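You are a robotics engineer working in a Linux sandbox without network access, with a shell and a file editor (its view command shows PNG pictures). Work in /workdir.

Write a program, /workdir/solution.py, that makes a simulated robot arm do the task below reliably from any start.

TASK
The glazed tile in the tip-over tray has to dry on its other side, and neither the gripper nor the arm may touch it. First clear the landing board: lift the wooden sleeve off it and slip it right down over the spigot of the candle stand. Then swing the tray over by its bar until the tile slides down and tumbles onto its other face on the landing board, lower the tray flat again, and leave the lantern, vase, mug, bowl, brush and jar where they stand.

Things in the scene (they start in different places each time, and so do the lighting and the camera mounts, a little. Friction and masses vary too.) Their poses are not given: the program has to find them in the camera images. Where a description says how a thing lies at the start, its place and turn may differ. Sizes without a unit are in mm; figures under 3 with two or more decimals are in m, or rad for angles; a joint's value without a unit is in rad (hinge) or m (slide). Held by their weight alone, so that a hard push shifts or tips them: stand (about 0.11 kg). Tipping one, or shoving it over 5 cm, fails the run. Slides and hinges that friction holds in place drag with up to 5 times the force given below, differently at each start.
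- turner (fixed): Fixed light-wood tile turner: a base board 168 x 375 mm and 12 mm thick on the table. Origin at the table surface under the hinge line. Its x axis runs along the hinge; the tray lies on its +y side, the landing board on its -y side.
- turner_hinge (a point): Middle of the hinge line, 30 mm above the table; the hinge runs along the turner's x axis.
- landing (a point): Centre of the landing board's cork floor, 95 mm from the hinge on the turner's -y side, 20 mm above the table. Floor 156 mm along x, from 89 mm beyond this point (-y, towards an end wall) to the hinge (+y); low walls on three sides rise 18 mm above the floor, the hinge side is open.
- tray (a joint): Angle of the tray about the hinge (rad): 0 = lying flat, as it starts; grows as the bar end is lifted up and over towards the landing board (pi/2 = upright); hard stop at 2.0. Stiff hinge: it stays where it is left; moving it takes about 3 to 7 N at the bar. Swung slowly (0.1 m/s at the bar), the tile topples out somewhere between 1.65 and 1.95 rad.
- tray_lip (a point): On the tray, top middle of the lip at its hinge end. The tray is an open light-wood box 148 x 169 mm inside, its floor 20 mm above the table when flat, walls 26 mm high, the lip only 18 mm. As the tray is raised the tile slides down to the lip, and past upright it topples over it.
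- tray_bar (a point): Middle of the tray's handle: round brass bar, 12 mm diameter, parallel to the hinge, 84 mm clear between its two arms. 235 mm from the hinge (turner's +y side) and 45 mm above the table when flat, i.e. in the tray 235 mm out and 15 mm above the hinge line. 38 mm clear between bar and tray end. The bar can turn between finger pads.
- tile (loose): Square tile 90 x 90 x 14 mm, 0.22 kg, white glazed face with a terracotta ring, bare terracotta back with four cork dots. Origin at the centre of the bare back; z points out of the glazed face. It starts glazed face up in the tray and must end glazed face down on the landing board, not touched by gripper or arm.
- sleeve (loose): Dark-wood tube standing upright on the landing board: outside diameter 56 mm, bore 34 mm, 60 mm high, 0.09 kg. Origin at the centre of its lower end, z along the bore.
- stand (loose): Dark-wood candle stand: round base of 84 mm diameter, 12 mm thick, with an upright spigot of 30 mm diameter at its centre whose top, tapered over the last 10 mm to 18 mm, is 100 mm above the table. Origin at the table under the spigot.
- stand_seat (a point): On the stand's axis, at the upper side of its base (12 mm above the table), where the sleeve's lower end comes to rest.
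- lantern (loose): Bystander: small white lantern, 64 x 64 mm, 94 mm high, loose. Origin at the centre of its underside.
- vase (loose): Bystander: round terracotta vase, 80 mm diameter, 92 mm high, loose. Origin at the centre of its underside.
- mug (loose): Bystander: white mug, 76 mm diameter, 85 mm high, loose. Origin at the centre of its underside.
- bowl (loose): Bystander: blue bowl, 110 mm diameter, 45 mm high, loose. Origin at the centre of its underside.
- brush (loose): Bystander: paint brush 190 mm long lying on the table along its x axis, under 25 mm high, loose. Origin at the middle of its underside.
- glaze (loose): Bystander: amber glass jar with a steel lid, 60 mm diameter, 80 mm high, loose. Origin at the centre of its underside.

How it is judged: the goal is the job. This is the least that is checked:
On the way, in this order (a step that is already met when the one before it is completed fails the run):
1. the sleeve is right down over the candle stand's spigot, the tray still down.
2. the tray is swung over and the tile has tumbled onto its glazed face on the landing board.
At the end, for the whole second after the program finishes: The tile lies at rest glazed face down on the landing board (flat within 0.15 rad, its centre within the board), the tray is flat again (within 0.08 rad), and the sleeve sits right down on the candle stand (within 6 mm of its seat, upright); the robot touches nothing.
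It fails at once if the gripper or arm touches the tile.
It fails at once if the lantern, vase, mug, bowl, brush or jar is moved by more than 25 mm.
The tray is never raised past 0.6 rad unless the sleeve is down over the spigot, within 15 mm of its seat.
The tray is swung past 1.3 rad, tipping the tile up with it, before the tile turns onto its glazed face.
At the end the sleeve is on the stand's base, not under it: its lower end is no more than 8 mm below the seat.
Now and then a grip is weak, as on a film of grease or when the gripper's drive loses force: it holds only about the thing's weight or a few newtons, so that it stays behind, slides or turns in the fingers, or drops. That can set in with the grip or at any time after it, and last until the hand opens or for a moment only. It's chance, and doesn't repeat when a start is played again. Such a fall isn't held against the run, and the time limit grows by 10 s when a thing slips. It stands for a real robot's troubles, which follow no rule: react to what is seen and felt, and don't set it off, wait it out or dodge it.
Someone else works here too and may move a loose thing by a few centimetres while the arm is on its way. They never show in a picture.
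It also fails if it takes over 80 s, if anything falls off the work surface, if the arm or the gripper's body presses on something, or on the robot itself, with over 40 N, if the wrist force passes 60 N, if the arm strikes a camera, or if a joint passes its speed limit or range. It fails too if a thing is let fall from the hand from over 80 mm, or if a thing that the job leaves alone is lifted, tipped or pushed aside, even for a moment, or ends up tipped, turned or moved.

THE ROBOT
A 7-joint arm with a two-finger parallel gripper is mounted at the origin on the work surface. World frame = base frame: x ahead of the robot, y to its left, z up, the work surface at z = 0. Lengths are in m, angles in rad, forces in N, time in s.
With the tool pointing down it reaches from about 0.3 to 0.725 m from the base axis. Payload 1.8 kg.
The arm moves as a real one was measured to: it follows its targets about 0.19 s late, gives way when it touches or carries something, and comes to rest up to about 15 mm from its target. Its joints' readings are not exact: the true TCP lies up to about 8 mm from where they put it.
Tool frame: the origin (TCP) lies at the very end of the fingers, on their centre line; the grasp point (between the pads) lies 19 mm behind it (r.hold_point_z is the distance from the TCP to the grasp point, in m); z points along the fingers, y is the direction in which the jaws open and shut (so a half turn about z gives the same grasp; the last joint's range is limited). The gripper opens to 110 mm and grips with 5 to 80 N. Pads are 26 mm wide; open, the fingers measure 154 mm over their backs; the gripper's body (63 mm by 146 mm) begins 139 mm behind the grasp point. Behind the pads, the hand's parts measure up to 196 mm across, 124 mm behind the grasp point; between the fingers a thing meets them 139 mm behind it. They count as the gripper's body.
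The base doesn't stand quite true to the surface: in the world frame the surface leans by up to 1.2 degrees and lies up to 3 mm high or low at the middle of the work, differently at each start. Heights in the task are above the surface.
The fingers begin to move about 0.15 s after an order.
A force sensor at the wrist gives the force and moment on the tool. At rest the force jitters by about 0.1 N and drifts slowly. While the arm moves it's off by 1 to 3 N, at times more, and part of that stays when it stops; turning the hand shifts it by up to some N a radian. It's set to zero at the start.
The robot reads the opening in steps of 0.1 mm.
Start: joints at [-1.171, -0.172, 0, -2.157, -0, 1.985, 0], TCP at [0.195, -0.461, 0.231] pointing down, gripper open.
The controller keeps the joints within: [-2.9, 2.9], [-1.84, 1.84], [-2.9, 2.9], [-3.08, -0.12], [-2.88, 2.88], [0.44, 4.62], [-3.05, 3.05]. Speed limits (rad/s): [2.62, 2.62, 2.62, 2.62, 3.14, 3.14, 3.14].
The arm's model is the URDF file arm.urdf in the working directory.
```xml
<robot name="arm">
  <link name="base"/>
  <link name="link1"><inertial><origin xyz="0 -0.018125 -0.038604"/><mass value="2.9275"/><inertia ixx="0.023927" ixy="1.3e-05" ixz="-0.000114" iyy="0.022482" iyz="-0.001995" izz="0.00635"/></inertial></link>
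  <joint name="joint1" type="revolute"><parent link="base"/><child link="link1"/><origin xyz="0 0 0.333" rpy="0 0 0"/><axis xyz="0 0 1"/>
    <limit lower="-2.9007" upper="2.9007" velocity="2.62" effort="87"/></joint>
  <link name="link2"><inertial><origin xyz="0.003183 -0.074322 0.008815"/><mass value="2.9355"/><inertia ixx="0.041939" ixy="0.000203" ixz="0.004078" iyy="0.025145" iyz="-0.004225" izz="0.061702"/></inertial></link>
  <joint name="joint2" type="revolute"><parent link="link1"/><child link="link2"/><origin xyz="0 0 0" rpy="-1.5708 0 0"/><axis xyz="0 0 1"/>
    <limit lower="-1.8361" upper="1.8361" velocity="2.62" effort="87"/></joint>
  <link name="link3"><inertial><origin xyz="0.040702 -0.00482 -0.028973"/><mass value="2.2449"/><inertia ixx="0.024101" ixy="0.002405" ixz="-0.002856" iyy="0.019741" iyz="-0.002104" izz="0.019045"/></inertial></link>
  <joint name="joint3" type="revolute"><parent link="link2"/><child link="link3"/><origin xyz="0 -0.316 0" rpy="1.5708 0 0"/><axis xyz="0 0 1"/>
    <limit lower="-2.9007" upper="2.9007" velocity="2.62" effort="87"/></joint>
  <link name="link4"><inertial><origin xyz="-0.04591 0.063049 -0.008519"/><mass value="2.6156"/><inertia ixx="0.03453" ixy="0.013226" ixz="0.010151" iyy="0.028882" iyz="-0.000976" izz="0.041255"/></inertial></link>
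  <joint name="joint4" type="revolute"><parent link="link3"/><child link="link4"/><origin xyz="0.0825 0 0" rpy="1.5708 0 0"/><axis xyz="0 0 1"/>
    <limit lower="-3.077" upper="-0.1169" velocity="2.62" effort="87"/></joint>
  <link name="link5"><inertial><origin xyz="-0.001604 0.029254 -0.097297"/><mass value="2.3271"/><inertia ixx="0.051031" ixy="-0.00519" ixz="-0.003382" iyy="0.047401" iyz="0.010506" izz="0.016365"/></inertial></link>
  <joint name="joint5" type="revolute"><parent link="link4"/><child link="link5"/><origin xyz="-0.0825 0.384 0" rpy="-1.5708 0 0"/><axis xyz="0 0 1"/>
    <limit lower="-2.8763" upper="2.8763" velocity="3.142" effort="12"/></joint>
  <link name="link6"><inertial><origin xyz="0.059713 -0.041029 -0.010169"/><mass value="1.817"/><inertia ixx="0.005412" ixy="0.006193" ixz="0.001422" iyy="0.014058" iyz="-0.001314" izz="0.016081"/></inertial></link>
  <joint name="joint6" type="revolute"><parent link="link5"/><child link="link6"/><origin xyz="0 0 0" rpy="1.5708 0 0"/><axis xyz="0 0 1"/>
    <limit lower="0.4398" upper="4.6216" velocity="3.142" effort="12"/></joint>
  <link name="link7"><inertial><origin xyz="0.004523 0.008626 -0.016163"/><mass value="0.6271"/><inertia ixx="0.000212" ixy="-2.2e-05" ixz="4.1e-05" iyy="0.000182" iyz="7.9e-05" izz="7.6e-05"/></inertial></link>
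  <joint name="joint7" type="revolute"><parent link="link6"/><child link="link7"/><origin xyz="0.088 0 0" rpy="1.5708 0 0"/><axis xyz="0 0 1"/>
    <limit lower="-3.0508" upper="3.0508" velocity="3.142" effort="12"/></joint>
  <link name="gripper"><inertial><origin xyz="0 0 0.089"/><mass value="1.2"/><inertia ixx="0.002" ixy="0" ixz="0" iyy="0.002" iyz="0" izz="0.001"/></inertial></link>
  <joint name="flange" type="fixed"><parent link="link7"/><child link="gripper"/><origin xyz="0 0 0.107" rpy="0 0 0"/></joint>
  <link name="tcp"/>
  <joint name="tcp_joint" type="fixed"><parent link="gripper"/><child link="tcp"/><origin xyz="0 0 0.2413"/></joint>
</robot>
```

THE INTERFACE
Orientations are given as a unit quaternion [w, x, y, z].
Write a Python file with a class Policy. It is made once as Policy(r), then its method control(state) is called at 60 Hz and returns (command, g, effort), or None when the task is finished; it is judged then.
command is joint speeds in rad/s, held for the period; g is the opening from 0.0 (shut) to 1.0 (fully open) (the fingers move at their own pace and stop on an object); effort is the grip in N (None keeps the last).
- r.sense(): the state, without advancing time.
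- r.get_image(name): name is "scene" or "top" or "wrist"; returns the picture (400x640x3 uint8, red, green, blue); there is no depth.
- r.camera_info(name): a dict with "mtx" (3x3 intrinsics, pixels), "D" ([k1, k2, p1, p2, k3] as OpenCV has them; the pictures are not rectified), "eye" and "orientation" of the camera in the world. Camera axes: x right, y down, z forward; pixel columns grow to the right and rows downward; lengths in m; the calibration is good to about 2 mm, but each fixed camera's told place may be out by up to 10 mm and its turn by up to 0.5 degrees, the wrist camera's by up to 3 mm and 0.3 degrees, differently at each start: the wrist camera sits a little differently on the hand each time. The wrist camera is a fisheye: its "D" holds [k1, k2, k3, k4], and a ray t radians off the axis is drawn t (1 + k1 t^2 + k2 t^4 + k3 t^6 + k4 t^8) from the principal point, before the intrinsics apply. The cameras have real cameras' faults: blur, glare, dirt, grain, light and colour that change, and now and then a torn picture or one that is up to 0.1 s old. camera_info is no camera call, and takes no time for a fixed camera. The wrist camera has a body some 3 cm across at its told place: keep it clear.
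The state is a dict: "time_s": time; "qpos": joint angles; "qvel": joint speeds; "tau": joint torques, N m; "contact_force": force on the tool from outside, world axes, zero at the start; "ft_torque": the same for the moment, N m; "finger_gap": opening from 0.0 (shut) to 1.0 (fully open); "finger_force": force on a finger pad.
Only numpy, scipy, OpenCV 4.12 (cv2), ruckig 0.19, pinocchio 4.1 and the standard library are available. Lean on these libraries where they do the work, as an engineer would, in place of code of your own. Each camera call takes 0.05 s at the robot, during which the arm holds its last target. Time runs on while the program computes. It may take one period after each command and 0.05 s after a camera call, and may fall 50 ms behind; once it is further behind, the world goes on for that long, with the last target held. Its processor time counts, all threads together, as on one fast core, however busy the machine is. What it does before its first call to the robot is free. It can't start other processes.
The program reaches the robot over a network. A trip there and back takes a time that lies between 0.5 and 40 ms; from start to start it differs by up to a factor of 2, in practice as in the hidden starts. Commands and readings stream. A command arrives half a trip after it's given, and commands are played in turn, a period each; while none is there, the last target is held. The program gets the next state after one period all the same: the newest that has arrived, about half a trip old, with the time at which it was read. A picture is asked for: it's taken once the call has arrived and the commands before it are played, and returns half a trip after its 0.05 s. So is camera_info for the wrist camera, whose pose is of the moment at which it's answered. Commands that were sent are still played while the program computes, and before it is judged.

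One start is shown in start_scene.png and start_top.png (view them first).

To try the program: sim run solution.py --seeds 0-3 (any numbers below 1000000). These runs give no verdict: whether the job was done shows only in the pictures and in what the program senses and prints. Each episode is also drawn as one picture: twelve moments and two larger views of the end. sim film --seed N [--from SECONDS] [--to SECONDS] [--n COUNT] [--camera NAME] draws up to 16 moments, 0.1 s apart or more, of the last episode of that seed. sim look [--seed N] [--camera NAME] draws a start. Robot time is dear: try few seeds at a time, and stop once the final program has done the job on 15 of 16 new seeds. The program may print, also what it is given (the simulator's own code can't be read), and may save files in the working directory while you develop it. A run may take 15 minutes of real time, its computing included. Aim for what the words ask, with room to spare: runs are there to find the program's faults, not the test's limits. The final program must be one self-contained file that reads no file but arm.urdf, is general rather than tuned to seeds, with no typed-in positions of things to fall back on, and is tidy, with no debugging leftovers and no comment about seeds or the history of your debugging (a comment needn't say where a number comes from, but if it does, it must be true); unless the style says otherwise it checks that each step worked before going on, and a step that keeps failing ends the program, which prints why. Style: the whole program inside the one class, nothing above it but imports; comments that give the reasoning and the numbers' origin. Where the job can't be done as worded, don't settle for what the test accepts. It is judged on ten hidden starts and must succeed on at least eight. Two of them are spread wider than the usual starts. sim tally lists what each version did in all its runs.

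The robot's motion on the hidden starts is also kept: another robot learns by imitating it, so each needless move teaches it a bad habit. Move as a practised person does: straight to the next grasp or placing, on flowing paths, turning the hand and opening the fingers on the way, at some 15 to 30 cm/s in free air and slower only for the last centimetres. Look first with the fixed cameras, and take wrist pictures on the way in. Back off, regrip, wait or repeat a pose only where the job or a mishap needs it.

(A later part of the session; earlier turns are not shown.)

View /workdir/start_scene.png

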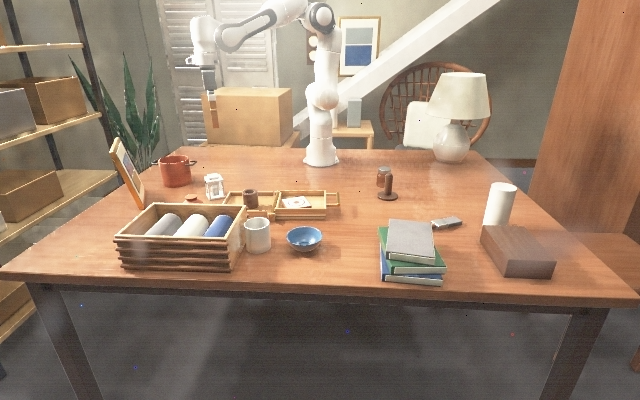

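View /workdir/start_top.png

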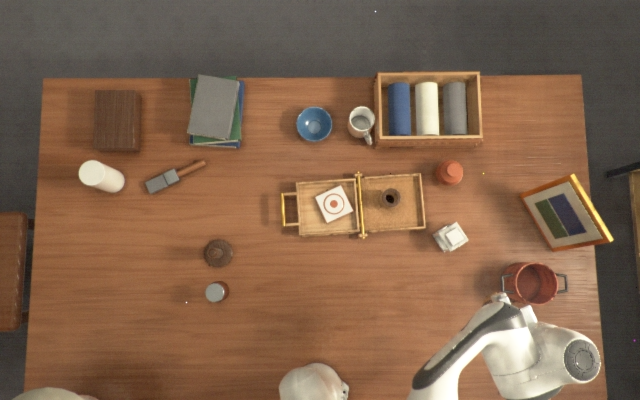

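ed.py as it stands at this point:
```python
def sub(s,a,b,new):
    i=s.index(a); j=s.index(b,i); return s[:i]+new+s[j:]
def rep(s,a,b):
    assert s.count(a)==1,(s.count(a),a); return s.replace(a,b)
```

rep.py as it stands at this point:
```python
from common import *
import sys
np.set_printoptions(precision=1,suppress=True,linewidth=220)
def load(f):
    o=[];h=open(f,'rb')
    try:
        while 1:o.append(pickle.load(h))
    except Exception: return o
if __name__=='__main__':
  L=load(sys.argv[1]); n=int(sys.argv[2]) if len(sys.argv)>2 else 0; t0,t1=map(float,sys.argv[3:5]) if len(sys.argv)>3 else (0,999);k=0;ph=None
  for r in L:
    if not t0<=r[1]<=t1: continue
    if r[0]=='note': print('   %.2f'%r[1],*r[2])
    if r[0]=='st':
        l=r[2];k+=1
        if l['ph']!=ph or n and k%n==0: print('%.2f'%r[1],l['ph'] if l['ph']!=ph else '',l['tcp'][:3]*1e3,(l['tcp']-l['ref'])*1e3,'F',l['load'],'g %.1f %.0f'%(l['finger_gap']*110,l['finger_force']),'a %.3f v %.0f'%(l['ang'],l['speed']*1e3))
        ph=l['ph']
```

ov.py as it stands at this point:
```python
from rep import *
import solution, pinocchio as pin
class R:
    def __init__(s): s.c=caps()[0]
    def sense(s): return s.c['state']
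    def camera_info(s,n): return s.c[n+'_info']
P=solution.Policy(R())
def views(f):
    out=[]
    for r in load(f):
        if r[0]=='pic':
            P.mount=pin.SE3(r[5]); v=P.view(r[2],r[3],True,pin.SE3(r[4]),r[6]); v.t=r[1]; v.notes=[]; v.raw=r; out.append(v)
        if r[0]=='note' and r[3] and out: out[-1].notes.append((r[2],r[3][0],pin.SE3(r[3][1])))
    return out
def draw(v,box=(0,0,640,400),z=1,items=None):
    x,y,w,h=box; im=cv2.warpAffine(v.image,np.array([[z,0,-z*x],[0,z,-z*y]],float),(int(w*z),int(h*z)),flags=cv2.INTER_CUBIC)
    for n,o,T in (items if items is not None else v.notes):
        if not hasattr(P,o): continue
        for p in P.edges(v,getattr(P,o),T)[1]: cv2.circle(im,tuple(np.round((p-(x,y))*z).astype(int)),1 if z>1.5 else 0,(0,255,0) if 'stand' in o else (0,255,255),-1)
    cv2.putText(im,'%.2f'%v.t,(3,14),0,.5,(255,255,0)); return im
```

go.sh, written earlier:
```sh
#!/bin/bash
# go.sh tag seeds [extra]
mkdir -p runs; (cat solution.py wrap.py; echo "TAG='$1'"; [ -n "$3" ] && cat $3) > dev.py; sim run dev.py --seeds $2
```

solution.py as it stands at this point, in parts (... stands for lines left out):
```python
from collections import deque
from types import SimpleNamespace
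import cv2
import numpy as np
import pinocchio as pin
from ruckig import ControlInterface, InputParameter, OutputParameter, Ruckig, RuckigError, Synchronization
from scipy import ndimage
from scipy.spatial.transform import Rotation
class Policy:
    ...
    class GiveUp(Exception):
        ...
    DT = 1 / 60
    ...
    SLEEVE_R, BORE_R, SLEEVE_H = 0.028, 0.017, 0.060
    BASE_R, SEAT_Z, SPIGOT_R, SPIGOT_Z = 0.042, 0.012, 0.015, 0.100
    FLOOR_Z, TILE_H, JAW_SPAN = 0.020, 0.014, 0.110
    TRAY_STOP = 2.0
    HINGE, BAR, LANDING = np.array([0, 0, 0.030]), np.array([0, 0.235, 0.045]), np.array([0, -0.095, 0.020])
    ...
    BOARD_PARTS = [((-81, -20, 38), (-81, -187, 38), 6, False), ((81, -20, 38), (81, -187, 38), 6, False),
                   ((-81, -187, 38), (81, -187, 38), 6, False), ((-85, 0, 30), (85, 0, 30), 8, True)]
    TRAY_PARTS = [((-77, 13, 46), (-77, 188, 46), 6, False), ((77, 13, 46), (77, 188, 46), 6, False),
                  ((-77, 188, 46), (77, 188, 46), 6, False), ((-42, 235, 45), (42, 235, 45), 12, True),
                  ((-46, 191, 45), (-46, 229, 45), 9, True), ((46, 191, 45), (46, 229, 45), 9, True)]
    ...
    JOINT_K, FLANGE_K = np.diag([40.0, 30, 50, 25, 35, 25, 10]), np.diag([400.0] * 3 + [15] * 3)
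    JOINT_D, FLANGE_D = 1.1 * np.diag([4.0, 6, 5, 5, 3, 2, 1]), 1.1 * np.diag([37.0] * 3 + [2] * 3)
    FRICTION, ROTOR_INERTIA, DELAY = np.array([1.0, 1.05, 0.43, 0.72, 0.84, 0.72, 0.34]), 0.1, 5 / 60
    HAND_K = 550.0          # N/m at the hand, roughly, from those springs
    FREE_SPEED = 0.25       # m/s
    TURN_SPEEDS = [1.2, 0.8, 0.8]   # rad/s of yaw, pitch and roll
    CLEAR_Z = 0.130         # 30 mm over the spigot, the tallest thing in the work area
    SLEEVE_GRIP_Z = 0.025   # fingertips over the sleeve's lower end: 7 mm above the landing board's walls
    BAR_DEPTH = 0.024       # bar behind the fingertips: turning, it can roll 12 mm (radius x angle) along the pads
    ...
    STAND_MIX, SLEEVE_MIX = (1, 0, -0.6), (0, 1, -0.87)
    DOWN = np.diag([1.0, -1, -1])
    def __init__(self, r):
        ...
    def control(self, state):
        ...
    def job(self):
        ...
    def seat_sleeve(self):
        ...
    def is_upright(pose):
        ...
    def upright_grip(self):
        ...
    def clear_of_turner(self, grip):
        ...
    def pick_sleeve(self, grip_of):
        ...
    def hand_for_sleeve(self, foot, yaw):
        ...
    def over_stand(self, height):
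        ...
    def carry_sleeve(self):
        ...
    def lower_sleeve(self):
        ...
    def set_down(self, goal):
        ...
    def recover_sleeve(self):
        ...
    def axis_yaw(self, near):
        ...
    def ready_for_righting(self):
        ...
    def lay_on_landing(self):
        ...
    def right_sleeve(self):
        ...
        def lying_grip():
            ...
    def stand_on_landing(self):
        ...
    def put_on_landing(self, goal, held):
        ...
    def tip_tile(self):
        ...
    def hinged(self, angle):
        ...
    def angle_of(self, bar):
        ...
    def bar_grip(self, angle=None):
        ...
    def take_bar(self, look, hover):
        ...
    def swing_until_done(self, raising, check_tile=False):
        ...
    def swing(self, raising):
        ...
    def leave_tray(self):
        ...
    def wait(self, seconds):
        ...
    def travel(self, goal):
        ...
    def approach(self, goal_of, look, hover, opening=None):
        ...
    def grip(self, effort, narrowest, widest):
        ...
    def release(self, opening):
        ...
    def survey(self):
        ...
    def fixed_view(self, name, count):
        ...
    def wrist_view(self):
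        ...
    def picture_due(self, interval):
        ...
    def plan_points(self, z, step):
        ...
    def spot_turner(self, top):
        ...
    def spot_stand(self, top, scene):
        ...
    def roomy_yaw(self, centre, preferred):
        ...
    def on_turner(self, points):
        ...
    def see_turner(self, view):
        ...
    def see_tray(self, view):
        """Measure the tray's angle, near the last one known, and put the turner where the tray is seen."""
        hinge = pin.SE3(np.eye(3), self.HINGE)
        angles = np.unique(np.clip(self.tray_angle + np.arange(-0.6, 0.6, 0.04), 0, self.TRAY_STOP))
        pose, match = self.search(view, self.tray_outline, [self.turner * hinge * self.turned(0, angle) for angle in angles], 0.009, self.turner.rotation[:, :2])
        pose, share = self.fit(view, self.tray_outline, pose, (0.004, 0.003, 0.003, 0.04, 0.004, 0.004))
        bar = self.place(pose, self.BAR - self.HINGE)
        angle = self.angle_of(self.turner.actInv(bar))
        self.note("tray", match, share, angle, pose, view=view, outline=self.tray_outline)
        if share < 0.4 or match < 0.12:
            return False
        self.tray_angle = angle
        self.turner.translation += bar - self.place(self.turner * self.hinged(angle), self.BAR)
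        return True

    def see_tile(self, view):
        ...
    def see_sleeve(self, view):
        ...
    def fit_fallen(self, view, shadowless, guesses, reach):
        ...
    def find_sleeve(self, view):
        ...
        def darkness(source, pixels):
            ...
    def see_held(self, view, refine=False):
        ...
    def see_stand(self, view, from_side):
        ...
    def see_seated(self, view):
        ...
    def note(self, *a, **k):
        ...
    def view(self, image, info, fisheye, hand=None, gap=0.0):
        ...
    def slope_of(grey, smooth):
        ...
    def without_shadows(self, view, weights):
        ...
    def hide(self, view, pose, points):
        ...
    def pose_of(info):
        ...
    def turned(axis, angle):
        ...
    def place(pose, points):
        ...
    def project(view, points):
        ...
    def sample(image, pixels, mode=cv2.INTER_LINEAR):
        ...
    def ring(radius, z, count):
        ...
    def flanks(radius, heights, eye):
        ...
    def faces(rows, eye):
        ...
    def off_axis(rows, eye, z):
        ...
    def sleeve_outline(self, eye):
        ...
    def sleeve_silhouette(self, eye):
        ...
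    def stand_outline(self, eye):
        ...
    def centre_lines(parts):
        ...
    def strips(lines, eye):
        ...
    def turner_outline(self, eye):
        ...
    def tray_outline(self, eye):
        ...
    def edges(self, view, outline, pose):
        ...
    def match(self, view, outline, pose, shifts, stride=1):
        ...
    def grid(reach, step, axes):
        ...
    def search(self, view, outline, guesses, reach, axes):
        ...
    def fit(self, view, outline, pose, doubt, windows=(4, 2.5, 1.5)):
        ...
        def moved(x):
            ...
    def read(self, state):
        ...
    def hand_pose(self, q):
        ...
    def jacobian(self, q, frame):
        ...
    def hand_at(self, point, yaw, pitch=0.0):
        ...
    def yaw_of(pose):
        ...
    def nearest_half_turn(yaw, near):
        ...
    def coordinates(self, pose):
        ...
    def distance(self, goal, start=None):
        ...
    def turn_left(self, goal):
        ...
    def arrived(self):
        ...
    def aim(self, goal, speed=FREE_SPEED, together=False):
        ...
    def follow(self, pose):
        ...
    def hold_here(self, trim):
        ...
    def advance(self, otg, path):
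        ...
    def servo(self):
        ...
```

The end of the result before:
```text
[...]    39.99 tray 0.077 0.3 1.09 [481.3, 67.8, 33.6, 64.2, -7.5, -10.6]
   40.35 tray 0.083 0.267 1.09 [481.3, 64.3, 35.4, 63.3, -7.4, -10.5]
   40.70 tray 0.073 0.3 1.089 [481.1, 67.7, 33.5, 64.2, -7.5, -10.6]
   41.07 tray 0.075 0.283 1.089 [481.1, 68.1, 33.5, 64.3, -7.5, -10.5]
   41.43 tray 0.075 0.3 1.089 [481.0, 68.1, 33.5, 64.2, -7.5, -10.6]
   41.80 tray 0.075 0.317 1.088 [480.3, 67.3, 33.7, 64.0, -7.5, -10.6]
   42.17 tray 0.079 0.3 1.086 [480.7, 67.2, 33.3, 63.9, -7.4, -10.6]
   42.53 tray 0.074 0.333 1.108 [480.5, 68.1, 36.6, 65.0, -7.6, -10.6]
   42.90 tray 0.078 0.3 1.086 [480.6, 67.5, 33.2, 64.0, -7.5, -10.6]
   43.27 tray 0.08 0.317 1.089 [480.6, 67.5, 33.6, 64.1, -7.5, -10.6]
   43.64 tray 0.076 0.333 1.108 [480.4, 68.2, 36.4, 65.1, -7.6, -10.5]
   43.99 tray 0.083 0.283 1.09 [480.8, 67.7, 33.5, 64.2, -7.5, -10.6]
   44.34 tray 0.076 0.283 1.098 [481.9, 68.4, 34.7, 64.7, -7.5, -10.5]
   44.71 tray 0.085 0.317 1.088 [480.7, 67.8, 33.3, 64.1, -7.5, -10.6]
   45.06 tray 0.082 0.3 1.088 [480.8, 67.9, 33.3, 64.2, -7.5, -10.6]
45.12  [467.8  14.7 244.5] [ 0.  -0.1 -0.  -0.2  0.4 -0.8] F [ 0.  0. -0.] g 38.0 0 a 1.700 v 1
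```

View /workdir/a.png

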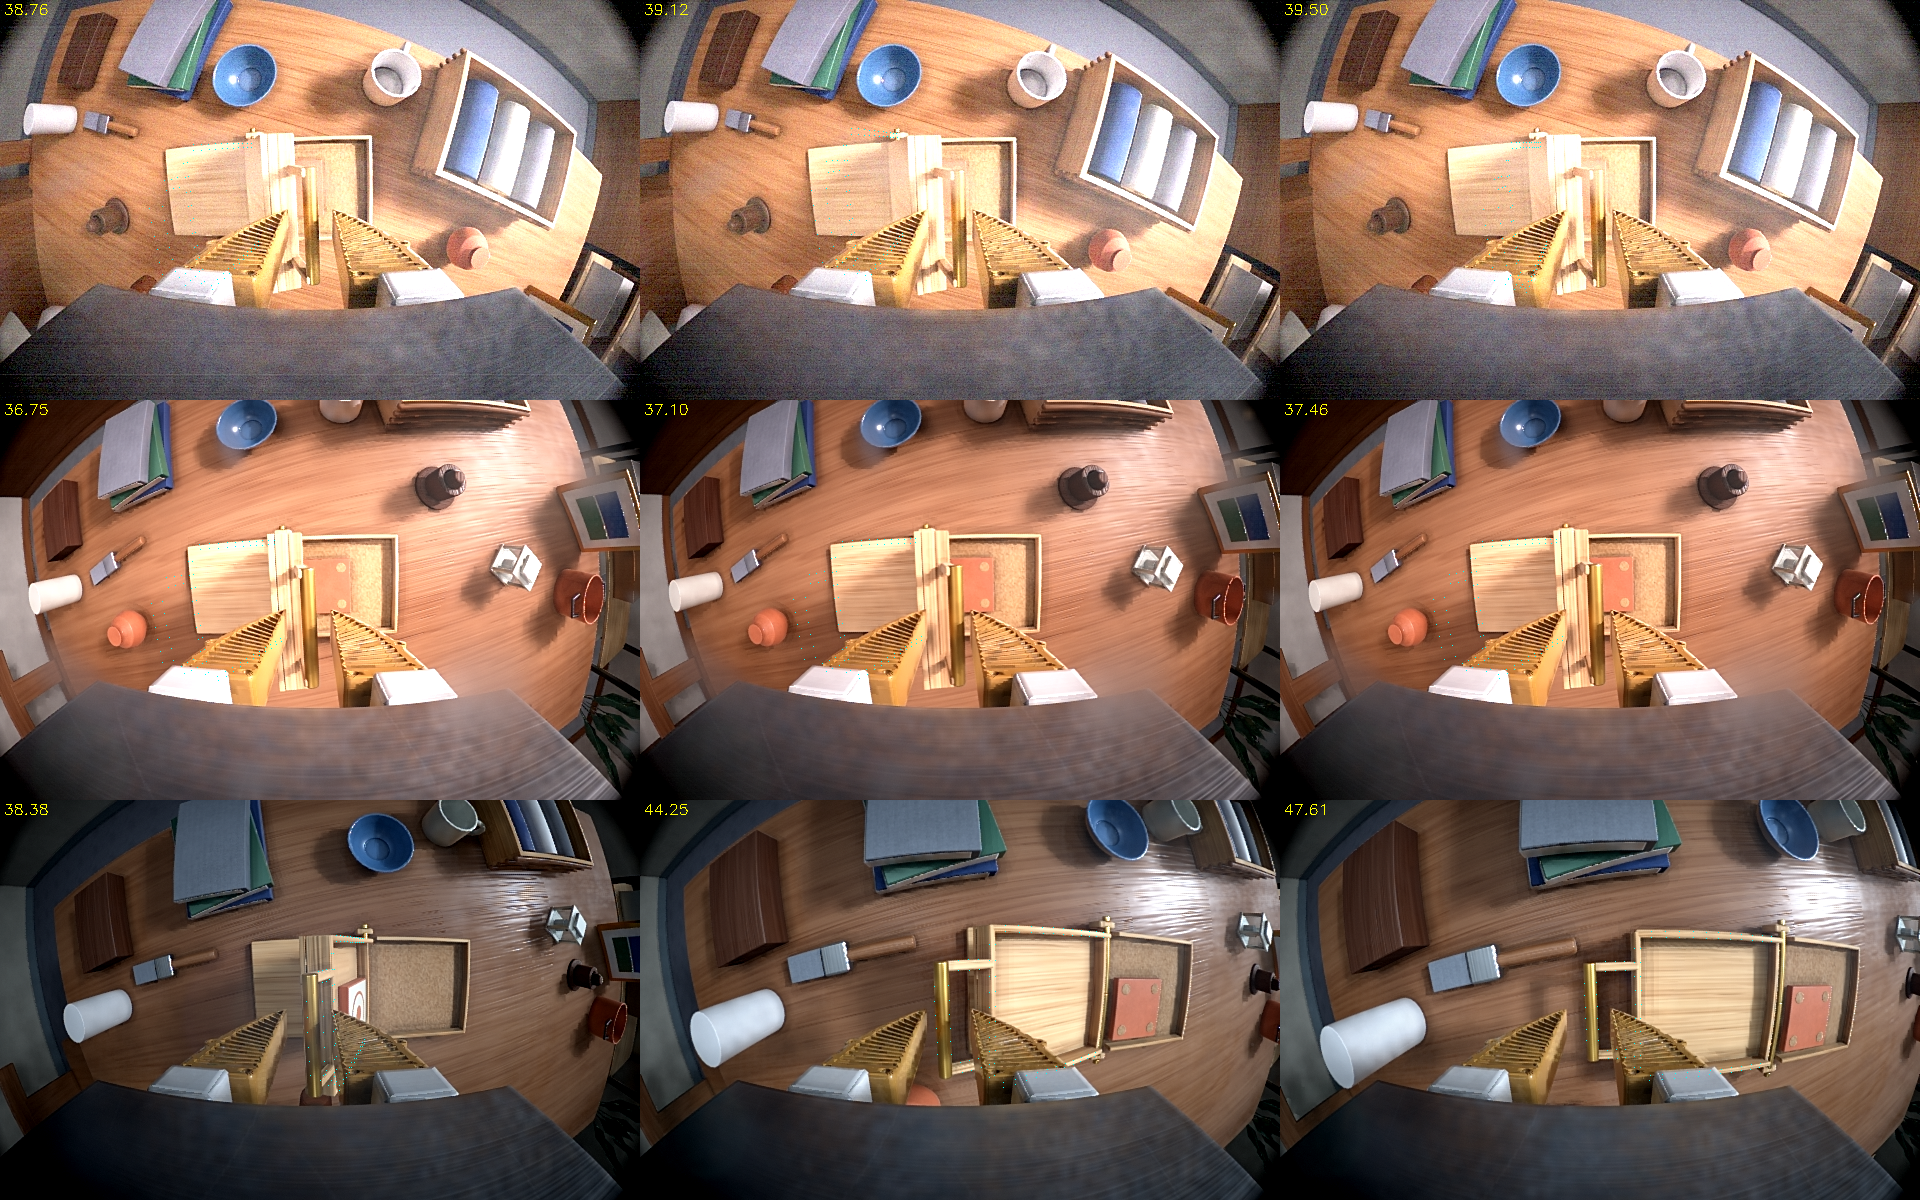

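```bash
cd /workdir && cat > e21.py <<'E'
from ed import *
s=open('solution.py').read()
s=rep(s,'''where the tray is seen."""
''','''where the tray is seen."""
        if self.tray_angle > 1.0:
            # This steep, its wall tops are hidden from above. But the pads then push the bar rather than pull it,
            # so even in a weak grip it stays between the fingers and the last known angle holds.
            return True
''')
open('solution.py','w').write(s)
E
grep -c "This steep" solution.py || python e21.py; grep -n "This steep" solution.py; for f in runs/fSB_*; do echo $f; python rep.py $f 0 | grep -E "find|tray |tile |INJ|leave" | cut -c1-130 | awk 'NR<=6 || /tile |leave/'; done
```

```bash
cd /workdir && ./go.sh gSB 10-13 inj.py 2>&1 | tail -40
```

```text
0
604:            # This steep, its wall tops are hidden from above. But the pads then push the bar rather than pull it,
runs/fSB_1799220292869440567.pkl
   5.50 INJECT drop
   7.65 find ['U0.44', 'L0.42', 'L0.34', 'L0.15'] [481.3, -345.5, 34.4, -0.2, 0.1, 10.7]
   9.36 find ['U1.12', 'L0.92', 'U0.30', 'L0.24'] [481.6, -347.4, 34.0, 0.6, -1.6, 10.8]
   23.88 INJECT up
   24.86 tray 0.335 0.557 0.332 [496.5, 21.1, 33.7, 19.5, 1.9, 10.4]
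   29.69 tile 0.704
33.67 tip_tile/leave_tray/release [452.  252.7   9.2] [0. 0. 0. 0. 0. 0.] F [-3.2 -1.6 15.3] g 8.5 51 a -0.061 v 9
33.92 tip_tile/leave_tray [452.1 252.7   9.7] [ 0.1  0.1  0.5  3.5 -1.2 -0.4] F [ 0.1 -2.1  1.6] g 30.4 0 a -0.061 v 2
runs/fSB_1799220292880390446.pkl
   5.75 INJECT drop
   7.90 find ['L1.17', 'U0.48', 'U0.45', 'L0.40'] [532.6, -232.3, 29.1, -46.7, -80.7, -46.8]
   37.42 INJECT up
   38.38 tray 0.42 0.66 1.187 [550.7, 127.7, 35.9, 71.4, -7.5, -8.9]
   42.58 tile 0.934
   43.28 INJECT down
46.54 tip_tile/leave_tray/release [592.  348.1  26.7] [0. 0. 0. 0. 0. 0.] F [-3.  -2.1 12.6] g 8.3 50 a -0.024 v 18
46.79 tip_tile/leave_tray [592.1 348.1  27.2] [ 0.   0.   0.5 -0.1 -0.6  0.1] F [-0.  -0.3  0.9] g 30.4 0 a -0.024 v 3
runs/fSB_1799220292951563079.pkl
   6.83 INJECT drop
   8.70 find ['L1.10', 'U0.73', 'L0.55', 'U0.34'] [402.2, 234.2, 31.9, -24.9, -88.0, -24.6]
   37.79 INJECT up
   38.76 tray -0.007 0.214 1.391 [605.0, 47.5, 38.8, 80.0, 13.6, 16.3]
   39.12 tray 0.007 0.333 1.477 [619.1, 52.8, 39.1, 84.9, 14.7, 15.7]
   39.50 tray 0.001 0.273 1.596 [606.2, 45.0, 39.9, 91.0, 15.4, 15.3]
runs/fSB_1799220293047761573.pkl
   5.53 INJECT drop
   7.43 find ['L1.46', 'U0.71', 'U0.37', 'L0.27'] [486.6, -172.2, 32.2, 121.2, -13.5, 120.0]
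   35.78 INJECT up
   36.75 tray 0.066 0.267 1.115 [481.2, 65.8, 35.6, 65.1, -7.6, -10.5]
   37.10 tray 0.084 0.3 1.108 [482.5, 69.9, 35.6, 65.6, -7.7, -10.4]
   37.46 tray 0.082 0.3 1.099 [481.1, 67.8, 35.0, 64.6, -7.6, -10.5]
```

```text
seed 10: ran (46.48 s, 0.47 s of it while the program computed)
  peaks (forces smoothed over 0.04 s; joint_speed as a share of its limit): {'wrist_N': 15.9, 'joint_speed': 0.56}
  printed:
    runs/gSB_1799220614236166512.pkl
    inject 0.4074976393708243 1.881888116824089 0.5421549331519279
seed 11: ran (11.87 s, 0.68 s of it while the program computed)
  peaks (forces smoothed over 0.04 s; joint_speed as a share of its limit): {'wrist_N': 2.38, 'joint_speed': 0.43}
  printed:
    runs/gSB_1799220613955034085.pkl
    inject 0.8393503944677929 0.5705989572865725 0.6309555018077457
    Stopped at 10.4 s: the sleeve was lost and could not be found again
seed 12: ran (39.68 s, 0.62 s of it while the program computed)
  peaks (forces smoothed over 0.04 s; joint_speed as a share of its limit): {'wrist_N': 14.01, 'joint_speed': 0.27}
  printed:
    runs/gSB_1799220614033341364.pkl
    inject 0.8178614024321156 1.737480483366429 1.0515568509096183
seed 13: ran (46.83 s, 0.47 s of it while the program computed)
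  peaks (forces smoothed over 0.04 s; joint_speed as a share of its limit): {'wrist_N': 17.23, 'joint_speed': 0.51}; upsets: ['stand was moved 32 mm at 5.7 s']
  printed:
    runs/gSB_1799220613721585620.pkl
    inject 0.7273214374047108 1.6552310675115454 1.7895547545608756
seed 10 drawn, picture: /workdir/pics/film_47_10.png
seed 11 drawn, picture: /workdir/pics/film_47_11.png
seed 12 drawn, picture: /workdir/pics/film_47_12.png
seed 13 drawn, picture: /workdir/pics/film_47_13.png
4 run
```

```bash
cd /workdir && python rep.py runs/gSB_1799220613955034085.pkl 0 4 99 | cut -c1-170; python rep.py runs/fSB_1799220292869440567.pkl 0 23 99 | cut -c1-170
cat > p19.py <<'E'
from ov import *
V=[v for v in views('runs/gSB_1799220613955034085.pkl') if any(n[0][0]=='find' for n in v.notes)]
ims=[draw(v) for v in V[:3]]
ims+=[cv2.resize(cv2.imread('pics/film_47_%d.png'%k)[675:,600:,::-1],(640,400)) for k in (10,12,13)]
save('a.png',grid(ims,3))
E
python p19.py
```

View /workdir/a.png

```text
4.00 seat_sleeve/carry_sleeve [ 553.6 -179.5   45.5] [  1.2   0.1 -14.4  -1.   -2.7  -0.4] F [ 0.2  0.3 -1.9] g 53.6 30 a 0.000 v 74
   4.42 held 0.833 0.455 0.836 [-0.2, 1.0, -7.3, -0.0, 0.4, 0.0]
   5.02 held 0.822 0.503 0.847 [-0.0, 1.0, -7.7, -0.0, 0.4, -0.0]
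   5.02 stand 0.295 0.543 [544.1, -475.6, -1.0, -0.6, 0.2, -18.8]
   5.43 held 0.847 0.415 0.797 [-0.3, 1.1, -7.1, 0.0, 0.5, -0.0]
   5.43 stand 0.275 0.516 [544.1, -474.2, -1.5, -0.6, 0.2, -18.8]
   5.83 INJECT drop
   5.84 held 0.847 0.281 0.757 [-1.4, 1.1, -4.8, 0.0, 1.0, -0.0]
   5.84 stand 0.242 0.467 [543.9, -470.2, -1.6, -0.6, 0.2, -18.8]
   6.06 held 0.446 0.133 0.434 [9.6, 0.3, -9.6, -0.0, -4.8, 0.0]
   6.06 held 0.446 0.311 0.533 [-12.7, 0.7, 27.9, 0.0, -22.7, 0.0]
   6.06 stand 0.337 0.757 [542.7, -471.1, -1.6, -0.6, 0.2, -18.8]
6.26 seat_sleeve/recover_sleeve/release [ 547.1 -475.1  149.9] [ 1.9 -5.   3.   0.9 -3.1 -0.2] F [-0.2 -0.7  0.1] g 33.8 0 a 0.000 v 27
6.66 seat_sleeve/recover_sleeve [ 546.5 -469.9  135.4] [ 1.8  1.6 -1.9  5.2  3.5 -0. ] F [-0.2  0.8 -0.5] g 78.1 0 a 0.000 v 13
   7.86 find ['L0.73', 'U0.22', 'U0.22', 'U0.21'] [461.0, -270.3, 48.3, 117.6, -18.7, 117.5]
   7.86 seat 0.208 0.494 [-8.2, 4.7, 41.8, -0.1, -0.0, 0.0]
   9.42 find ['U0.20', 'U0.19', 'U0.16', 'L0.05'] [529.0, -194.7, 49.7, -0.8, 0.1, -18.8]
   9.42 seat 0.21 0.535 [5.5, -10.3, 39.6, 0.0, -0.3, 0.0]
   10.39 find ['U0.28', 'U0.26', 'U0.22', 'L0.17'] [424.5, -373.8, 31.5, -0.5, 0.3, -18.8]
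   10.39 seat 0.172 0.5 [-10.8, -4.9, 41.5, 0.0, -0.2, -0.0]
10.39  [ 502.  -433.6  298.6] [ 3.1 -1.4 -1.4  1.  -2.4  2.8] F [ 0.7 -0.8 -0.1] g 84.0 0 a 0.000 v 24
23.01 tip_tile/take_bar/grip [452.9 249.7  25.7] [-1.7  0.4 -0.4 -3.2  2.4  0.9] F [ 0.1 -0.1  0.2] g 38.0 0 a 0.000 v 60
23.24 tip_tile/swing_until_done/swing [452.7 253.1  22.6] [-0.   0.  -0.   1.4  2.   3.3] F [ 2.1  0.7 -3.7] g 8.5 50 a 0.000 v 31
   23.88 INJECT up
24.06 tip_tile/swing_until_done/release [457.7 234.5 102.3] [0. 0. 0. 0. 0. 0.] F [ 0.1  2.8 -6.4] g 13.2 1 a 0.335 v 224
24.24 tip_tile/swing_until_done/wait [465.4 225.4 132.3] [  7.7  -9.2  30.   -9.4 -25.4  -0.3] F [ 0.6 -1.1  4.2] g 31.2 0 a 0.335 v 52
   24.86 tray 0.335 0.557 0.332 [496.5, 21.1, 33.7, 19.5, 1.9, 10.4]
24.86 tip_tile/swing_until_done/take_bar/approach [462.1 234.7 102.9] [ 4.4  0.2  0.6 -3.3 -6.2  0. ] F [0.8 0.1 0.7] g 38.0 0 a 0.332 v 42
24.93 tip_tile/swing_until_done/take_bar/grip [461.  235.  104.4] [ 3.3  0.5  2.1 -1.2 -6.4 -1.1] F [-0.2 -0.   0. ] g 38.0 0 a 0.332 v 25
25.21 tip_tile/swing_until_done/swing [455.2 235.   99.5] [-0.   0.  -0.   5.   5.4 -1.3] F [-0.7  0.5  1.3] g 8.3 50 a 0.332 v 4
   29.69 tile 0.704
   30.68 INJECT down
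30.86 tip_tile/swing_until_done/release [453.3 243.4  81.3] [0. 0. 0. 0. 0. 0.] F [ 1.2 -2.3  2.3] g 13.2 0 a 0.256 v 126
31.04 tip_tile/swing_until_done/wait [449.3 247.9  67.5] [ -3.9   4.5 -13.9  -3.4   9.3   2.6] F [ 0.2  0.2 -2.1] g 31.2 0 a 0.256 v 29
   31.64 tray 0.361 0.6 0.174 [497.8, 14.0, 35.3, 9.6, 1.1, 10.5]
31.64 tip_tile/swing_until_done/take_bar/approach [451.6 243.4  80.6] [-1.6 -0.  -0.7  3.4  3.5 -2.7] F [ 0.3 -0.1 -0.6] g 38.0 0 a 0.174 v 17
32.16 tip_tile/swing_until_done/take_bar/grip [454.9 240.7  69.5] [-0.6  1.2  3.8 -2.6 -0.2  0.8] F [-0.1 -0.1  0.4] g 38.0 0 a 0.174 v 63
32.44 tip_tile/swing_until_done/swing [454.3 243.1  64.2] [ 0.  -0.   0.   4.2  0.4  4.2] F [ 1.2 -1.7 -1.4] g 8.5 50 a 0.174 v 43
33.67 tip_tile/leave_tray/release [452.  252.7   9.2] [0. 0. 0. 0. 0. 0.] F [-3.2 -1.6 15.3] g 8.5 51 a -0.061 v 9
33.92 tip_tile/leave_tray [452.1 252.7   9.7] [ 0.1  0.1  0.5  3.5 -1.2 -0.4] F [ 0.1 -2.1  1.6] g 30.4 0 a -0.061 v 2
   34.76 tray 0.491 0.701 -0.017 [496.2, 19.2, 33.7, -0.9, 0.1, 10.3]
34.76  [453.4 253.   73.8] [ 1.3  0.2  4.1 -0.3 -5.8 -0.6] F [ 0.5 -2.   2.1] g 38.0 0 a -0.017 v 16
```

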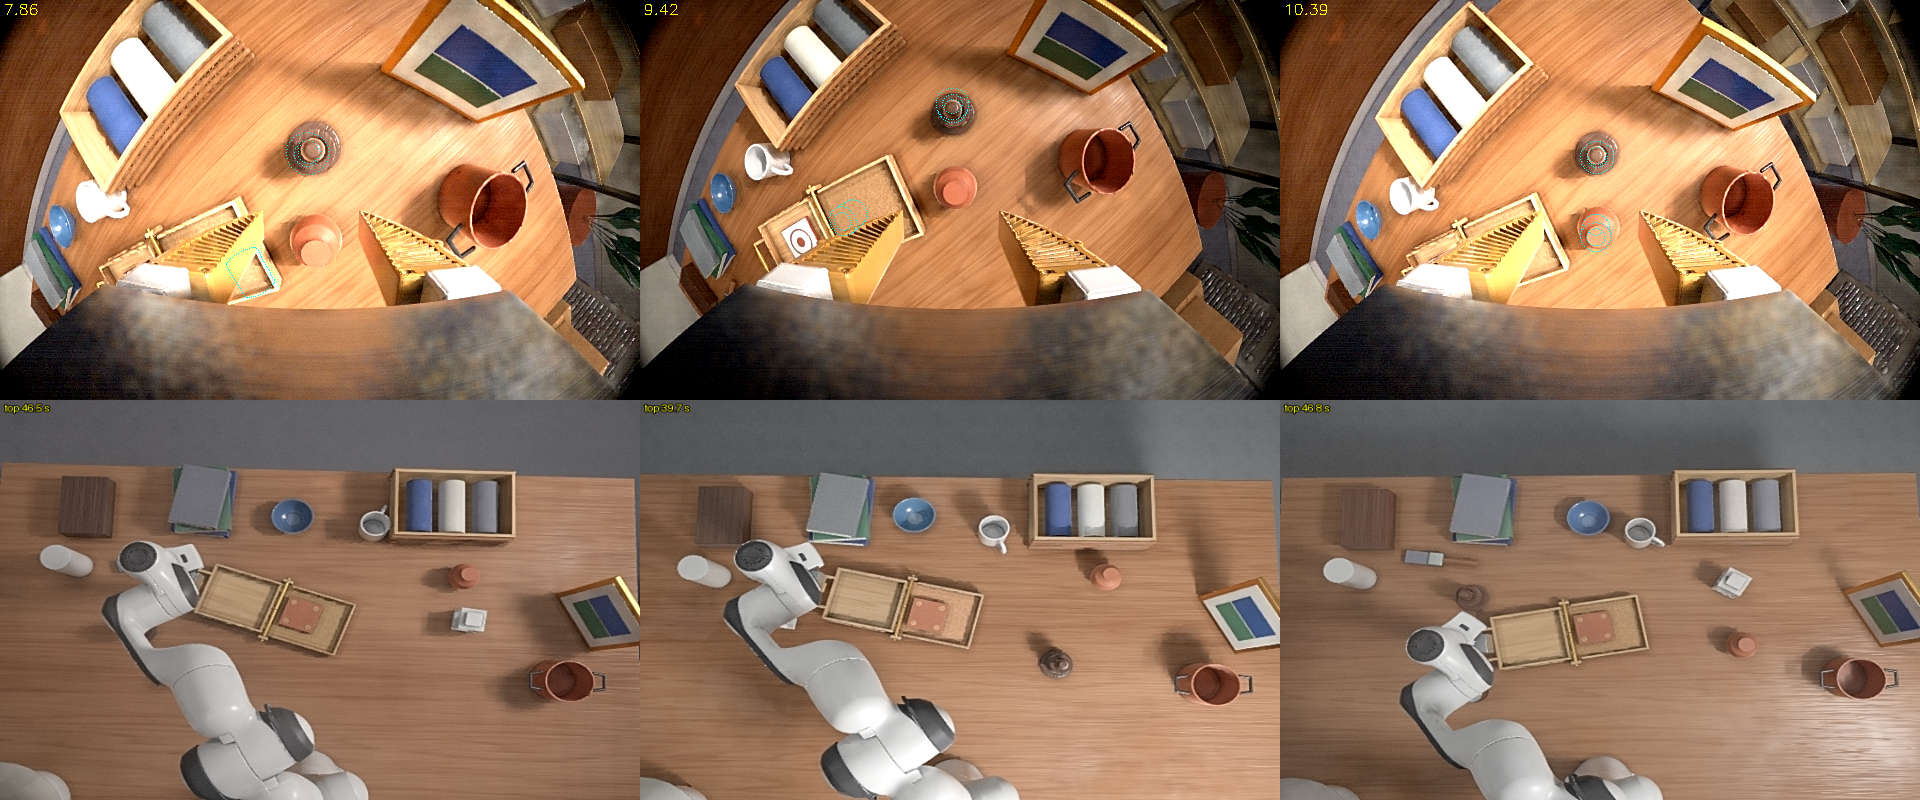

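```bash
cd /workdir && cat > p20.py <<'E'
from ov import *
def test(v,S,T):
    sl=P.without_shadows(v,P.STAND_MIX)
    base=lambda eye: P.stand_outline(eye)[np.hypot(*P.stand_outline(eye)[:,:2].T)>.03]
    g=pin.SE3(T.rotation,S.translation)
    pose,m=P.search(sl,base,[g],.03,g.rotation[:,:2]); pose,sh=P.fit(sl,base,pose,(.005,.005,2e-4,1e-3,1e-3,1e-4),(3,2,1.5))
    seat=pose*pin.SE3(np.eye(3),np.array([0,0,.042]))
    p,m2=P.search(v,P.sleeve_outline,[seat],.004,seat.rotation[:,:2])
    p,s2=P.fit(v,P.sleeve_outline,p,(.002,.002,.002,.005,.005,1e-4),(2,1.5))
    top=lambda eye:P.ring(P.SLEEVE_R,.03,40)*([1]*9+[0])
    m3=P.match(v,top,p,np.zeros((1,3)))[0]; s3=P.fit(v,top,p,(1e-3,1e-3,1e-3,1e-3,1e-3,1e-4),(1.5,))[1]
    m4=P.match(v,P.sleeve_outline,p,np.zeros((1,3)))[0]
    return (m,sh,m2,m4,s2,m3,s3),p
ims=[]
for f in sorted(glob.glob('runs/[efg]SB_*')):
    L=load(f);N=[r for r in L if r[0]=='note']
    T=pin.SE3([r[3][1] for r in N if r[2][0]=='turner'][2])
    st=[r for r in N if r[2][0]=='stand' and r[2][2]>.4 and r[2][1]>.2]
    if not st: continue
    S=pin.SE3(st[-1][3][1]); done=min([r[1] for r in L if r[0]=='st' and r[2]['ph'].startswith('tip')]+[99])
    if '613955034085' in f: done=6.5
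    V=[v for v in views(f) if v.gap>.03 and not any(n[0][0]=='held' for n in v.notes) and v.t>6.5 and P.distance(S,v.hand)<.2 and v.hand.translation[2]>.1]
    for pos in (0,1):
      for v in [v for v in V if (v.t>done)==pos][:3]:
        r,p=test(v,S,T); print(f[5:8],f[-8:-4],pos,'%.1f'%v.t,' '.join('%5.2f'%x for x in r))
        c=P.project(v,p.translation).astype(int); im=draw(v,(c[0]-45,c[1]-45,90,90),2.5,[(0,'sleeve_outline',p)]); ims.append(im)
save('a.png',grid(ims,8))
E
python p20.py
```

View /workdir/a.png

```text
Traceback (most recent call last):
  File "/workdir/p20.py", line 22, in <module>
    V=[v for v in views(f) if v.gap>.03 and not any(n[0][0]=='held' for n in v.notes) and v.t>6.5 and P.distance(S,v.hand)<.2 and v.hand.translation[2]>.1]
                              ^^^^^
AttributeError: 'types.SimpleNamespace' object has no attribute 'gap'
```

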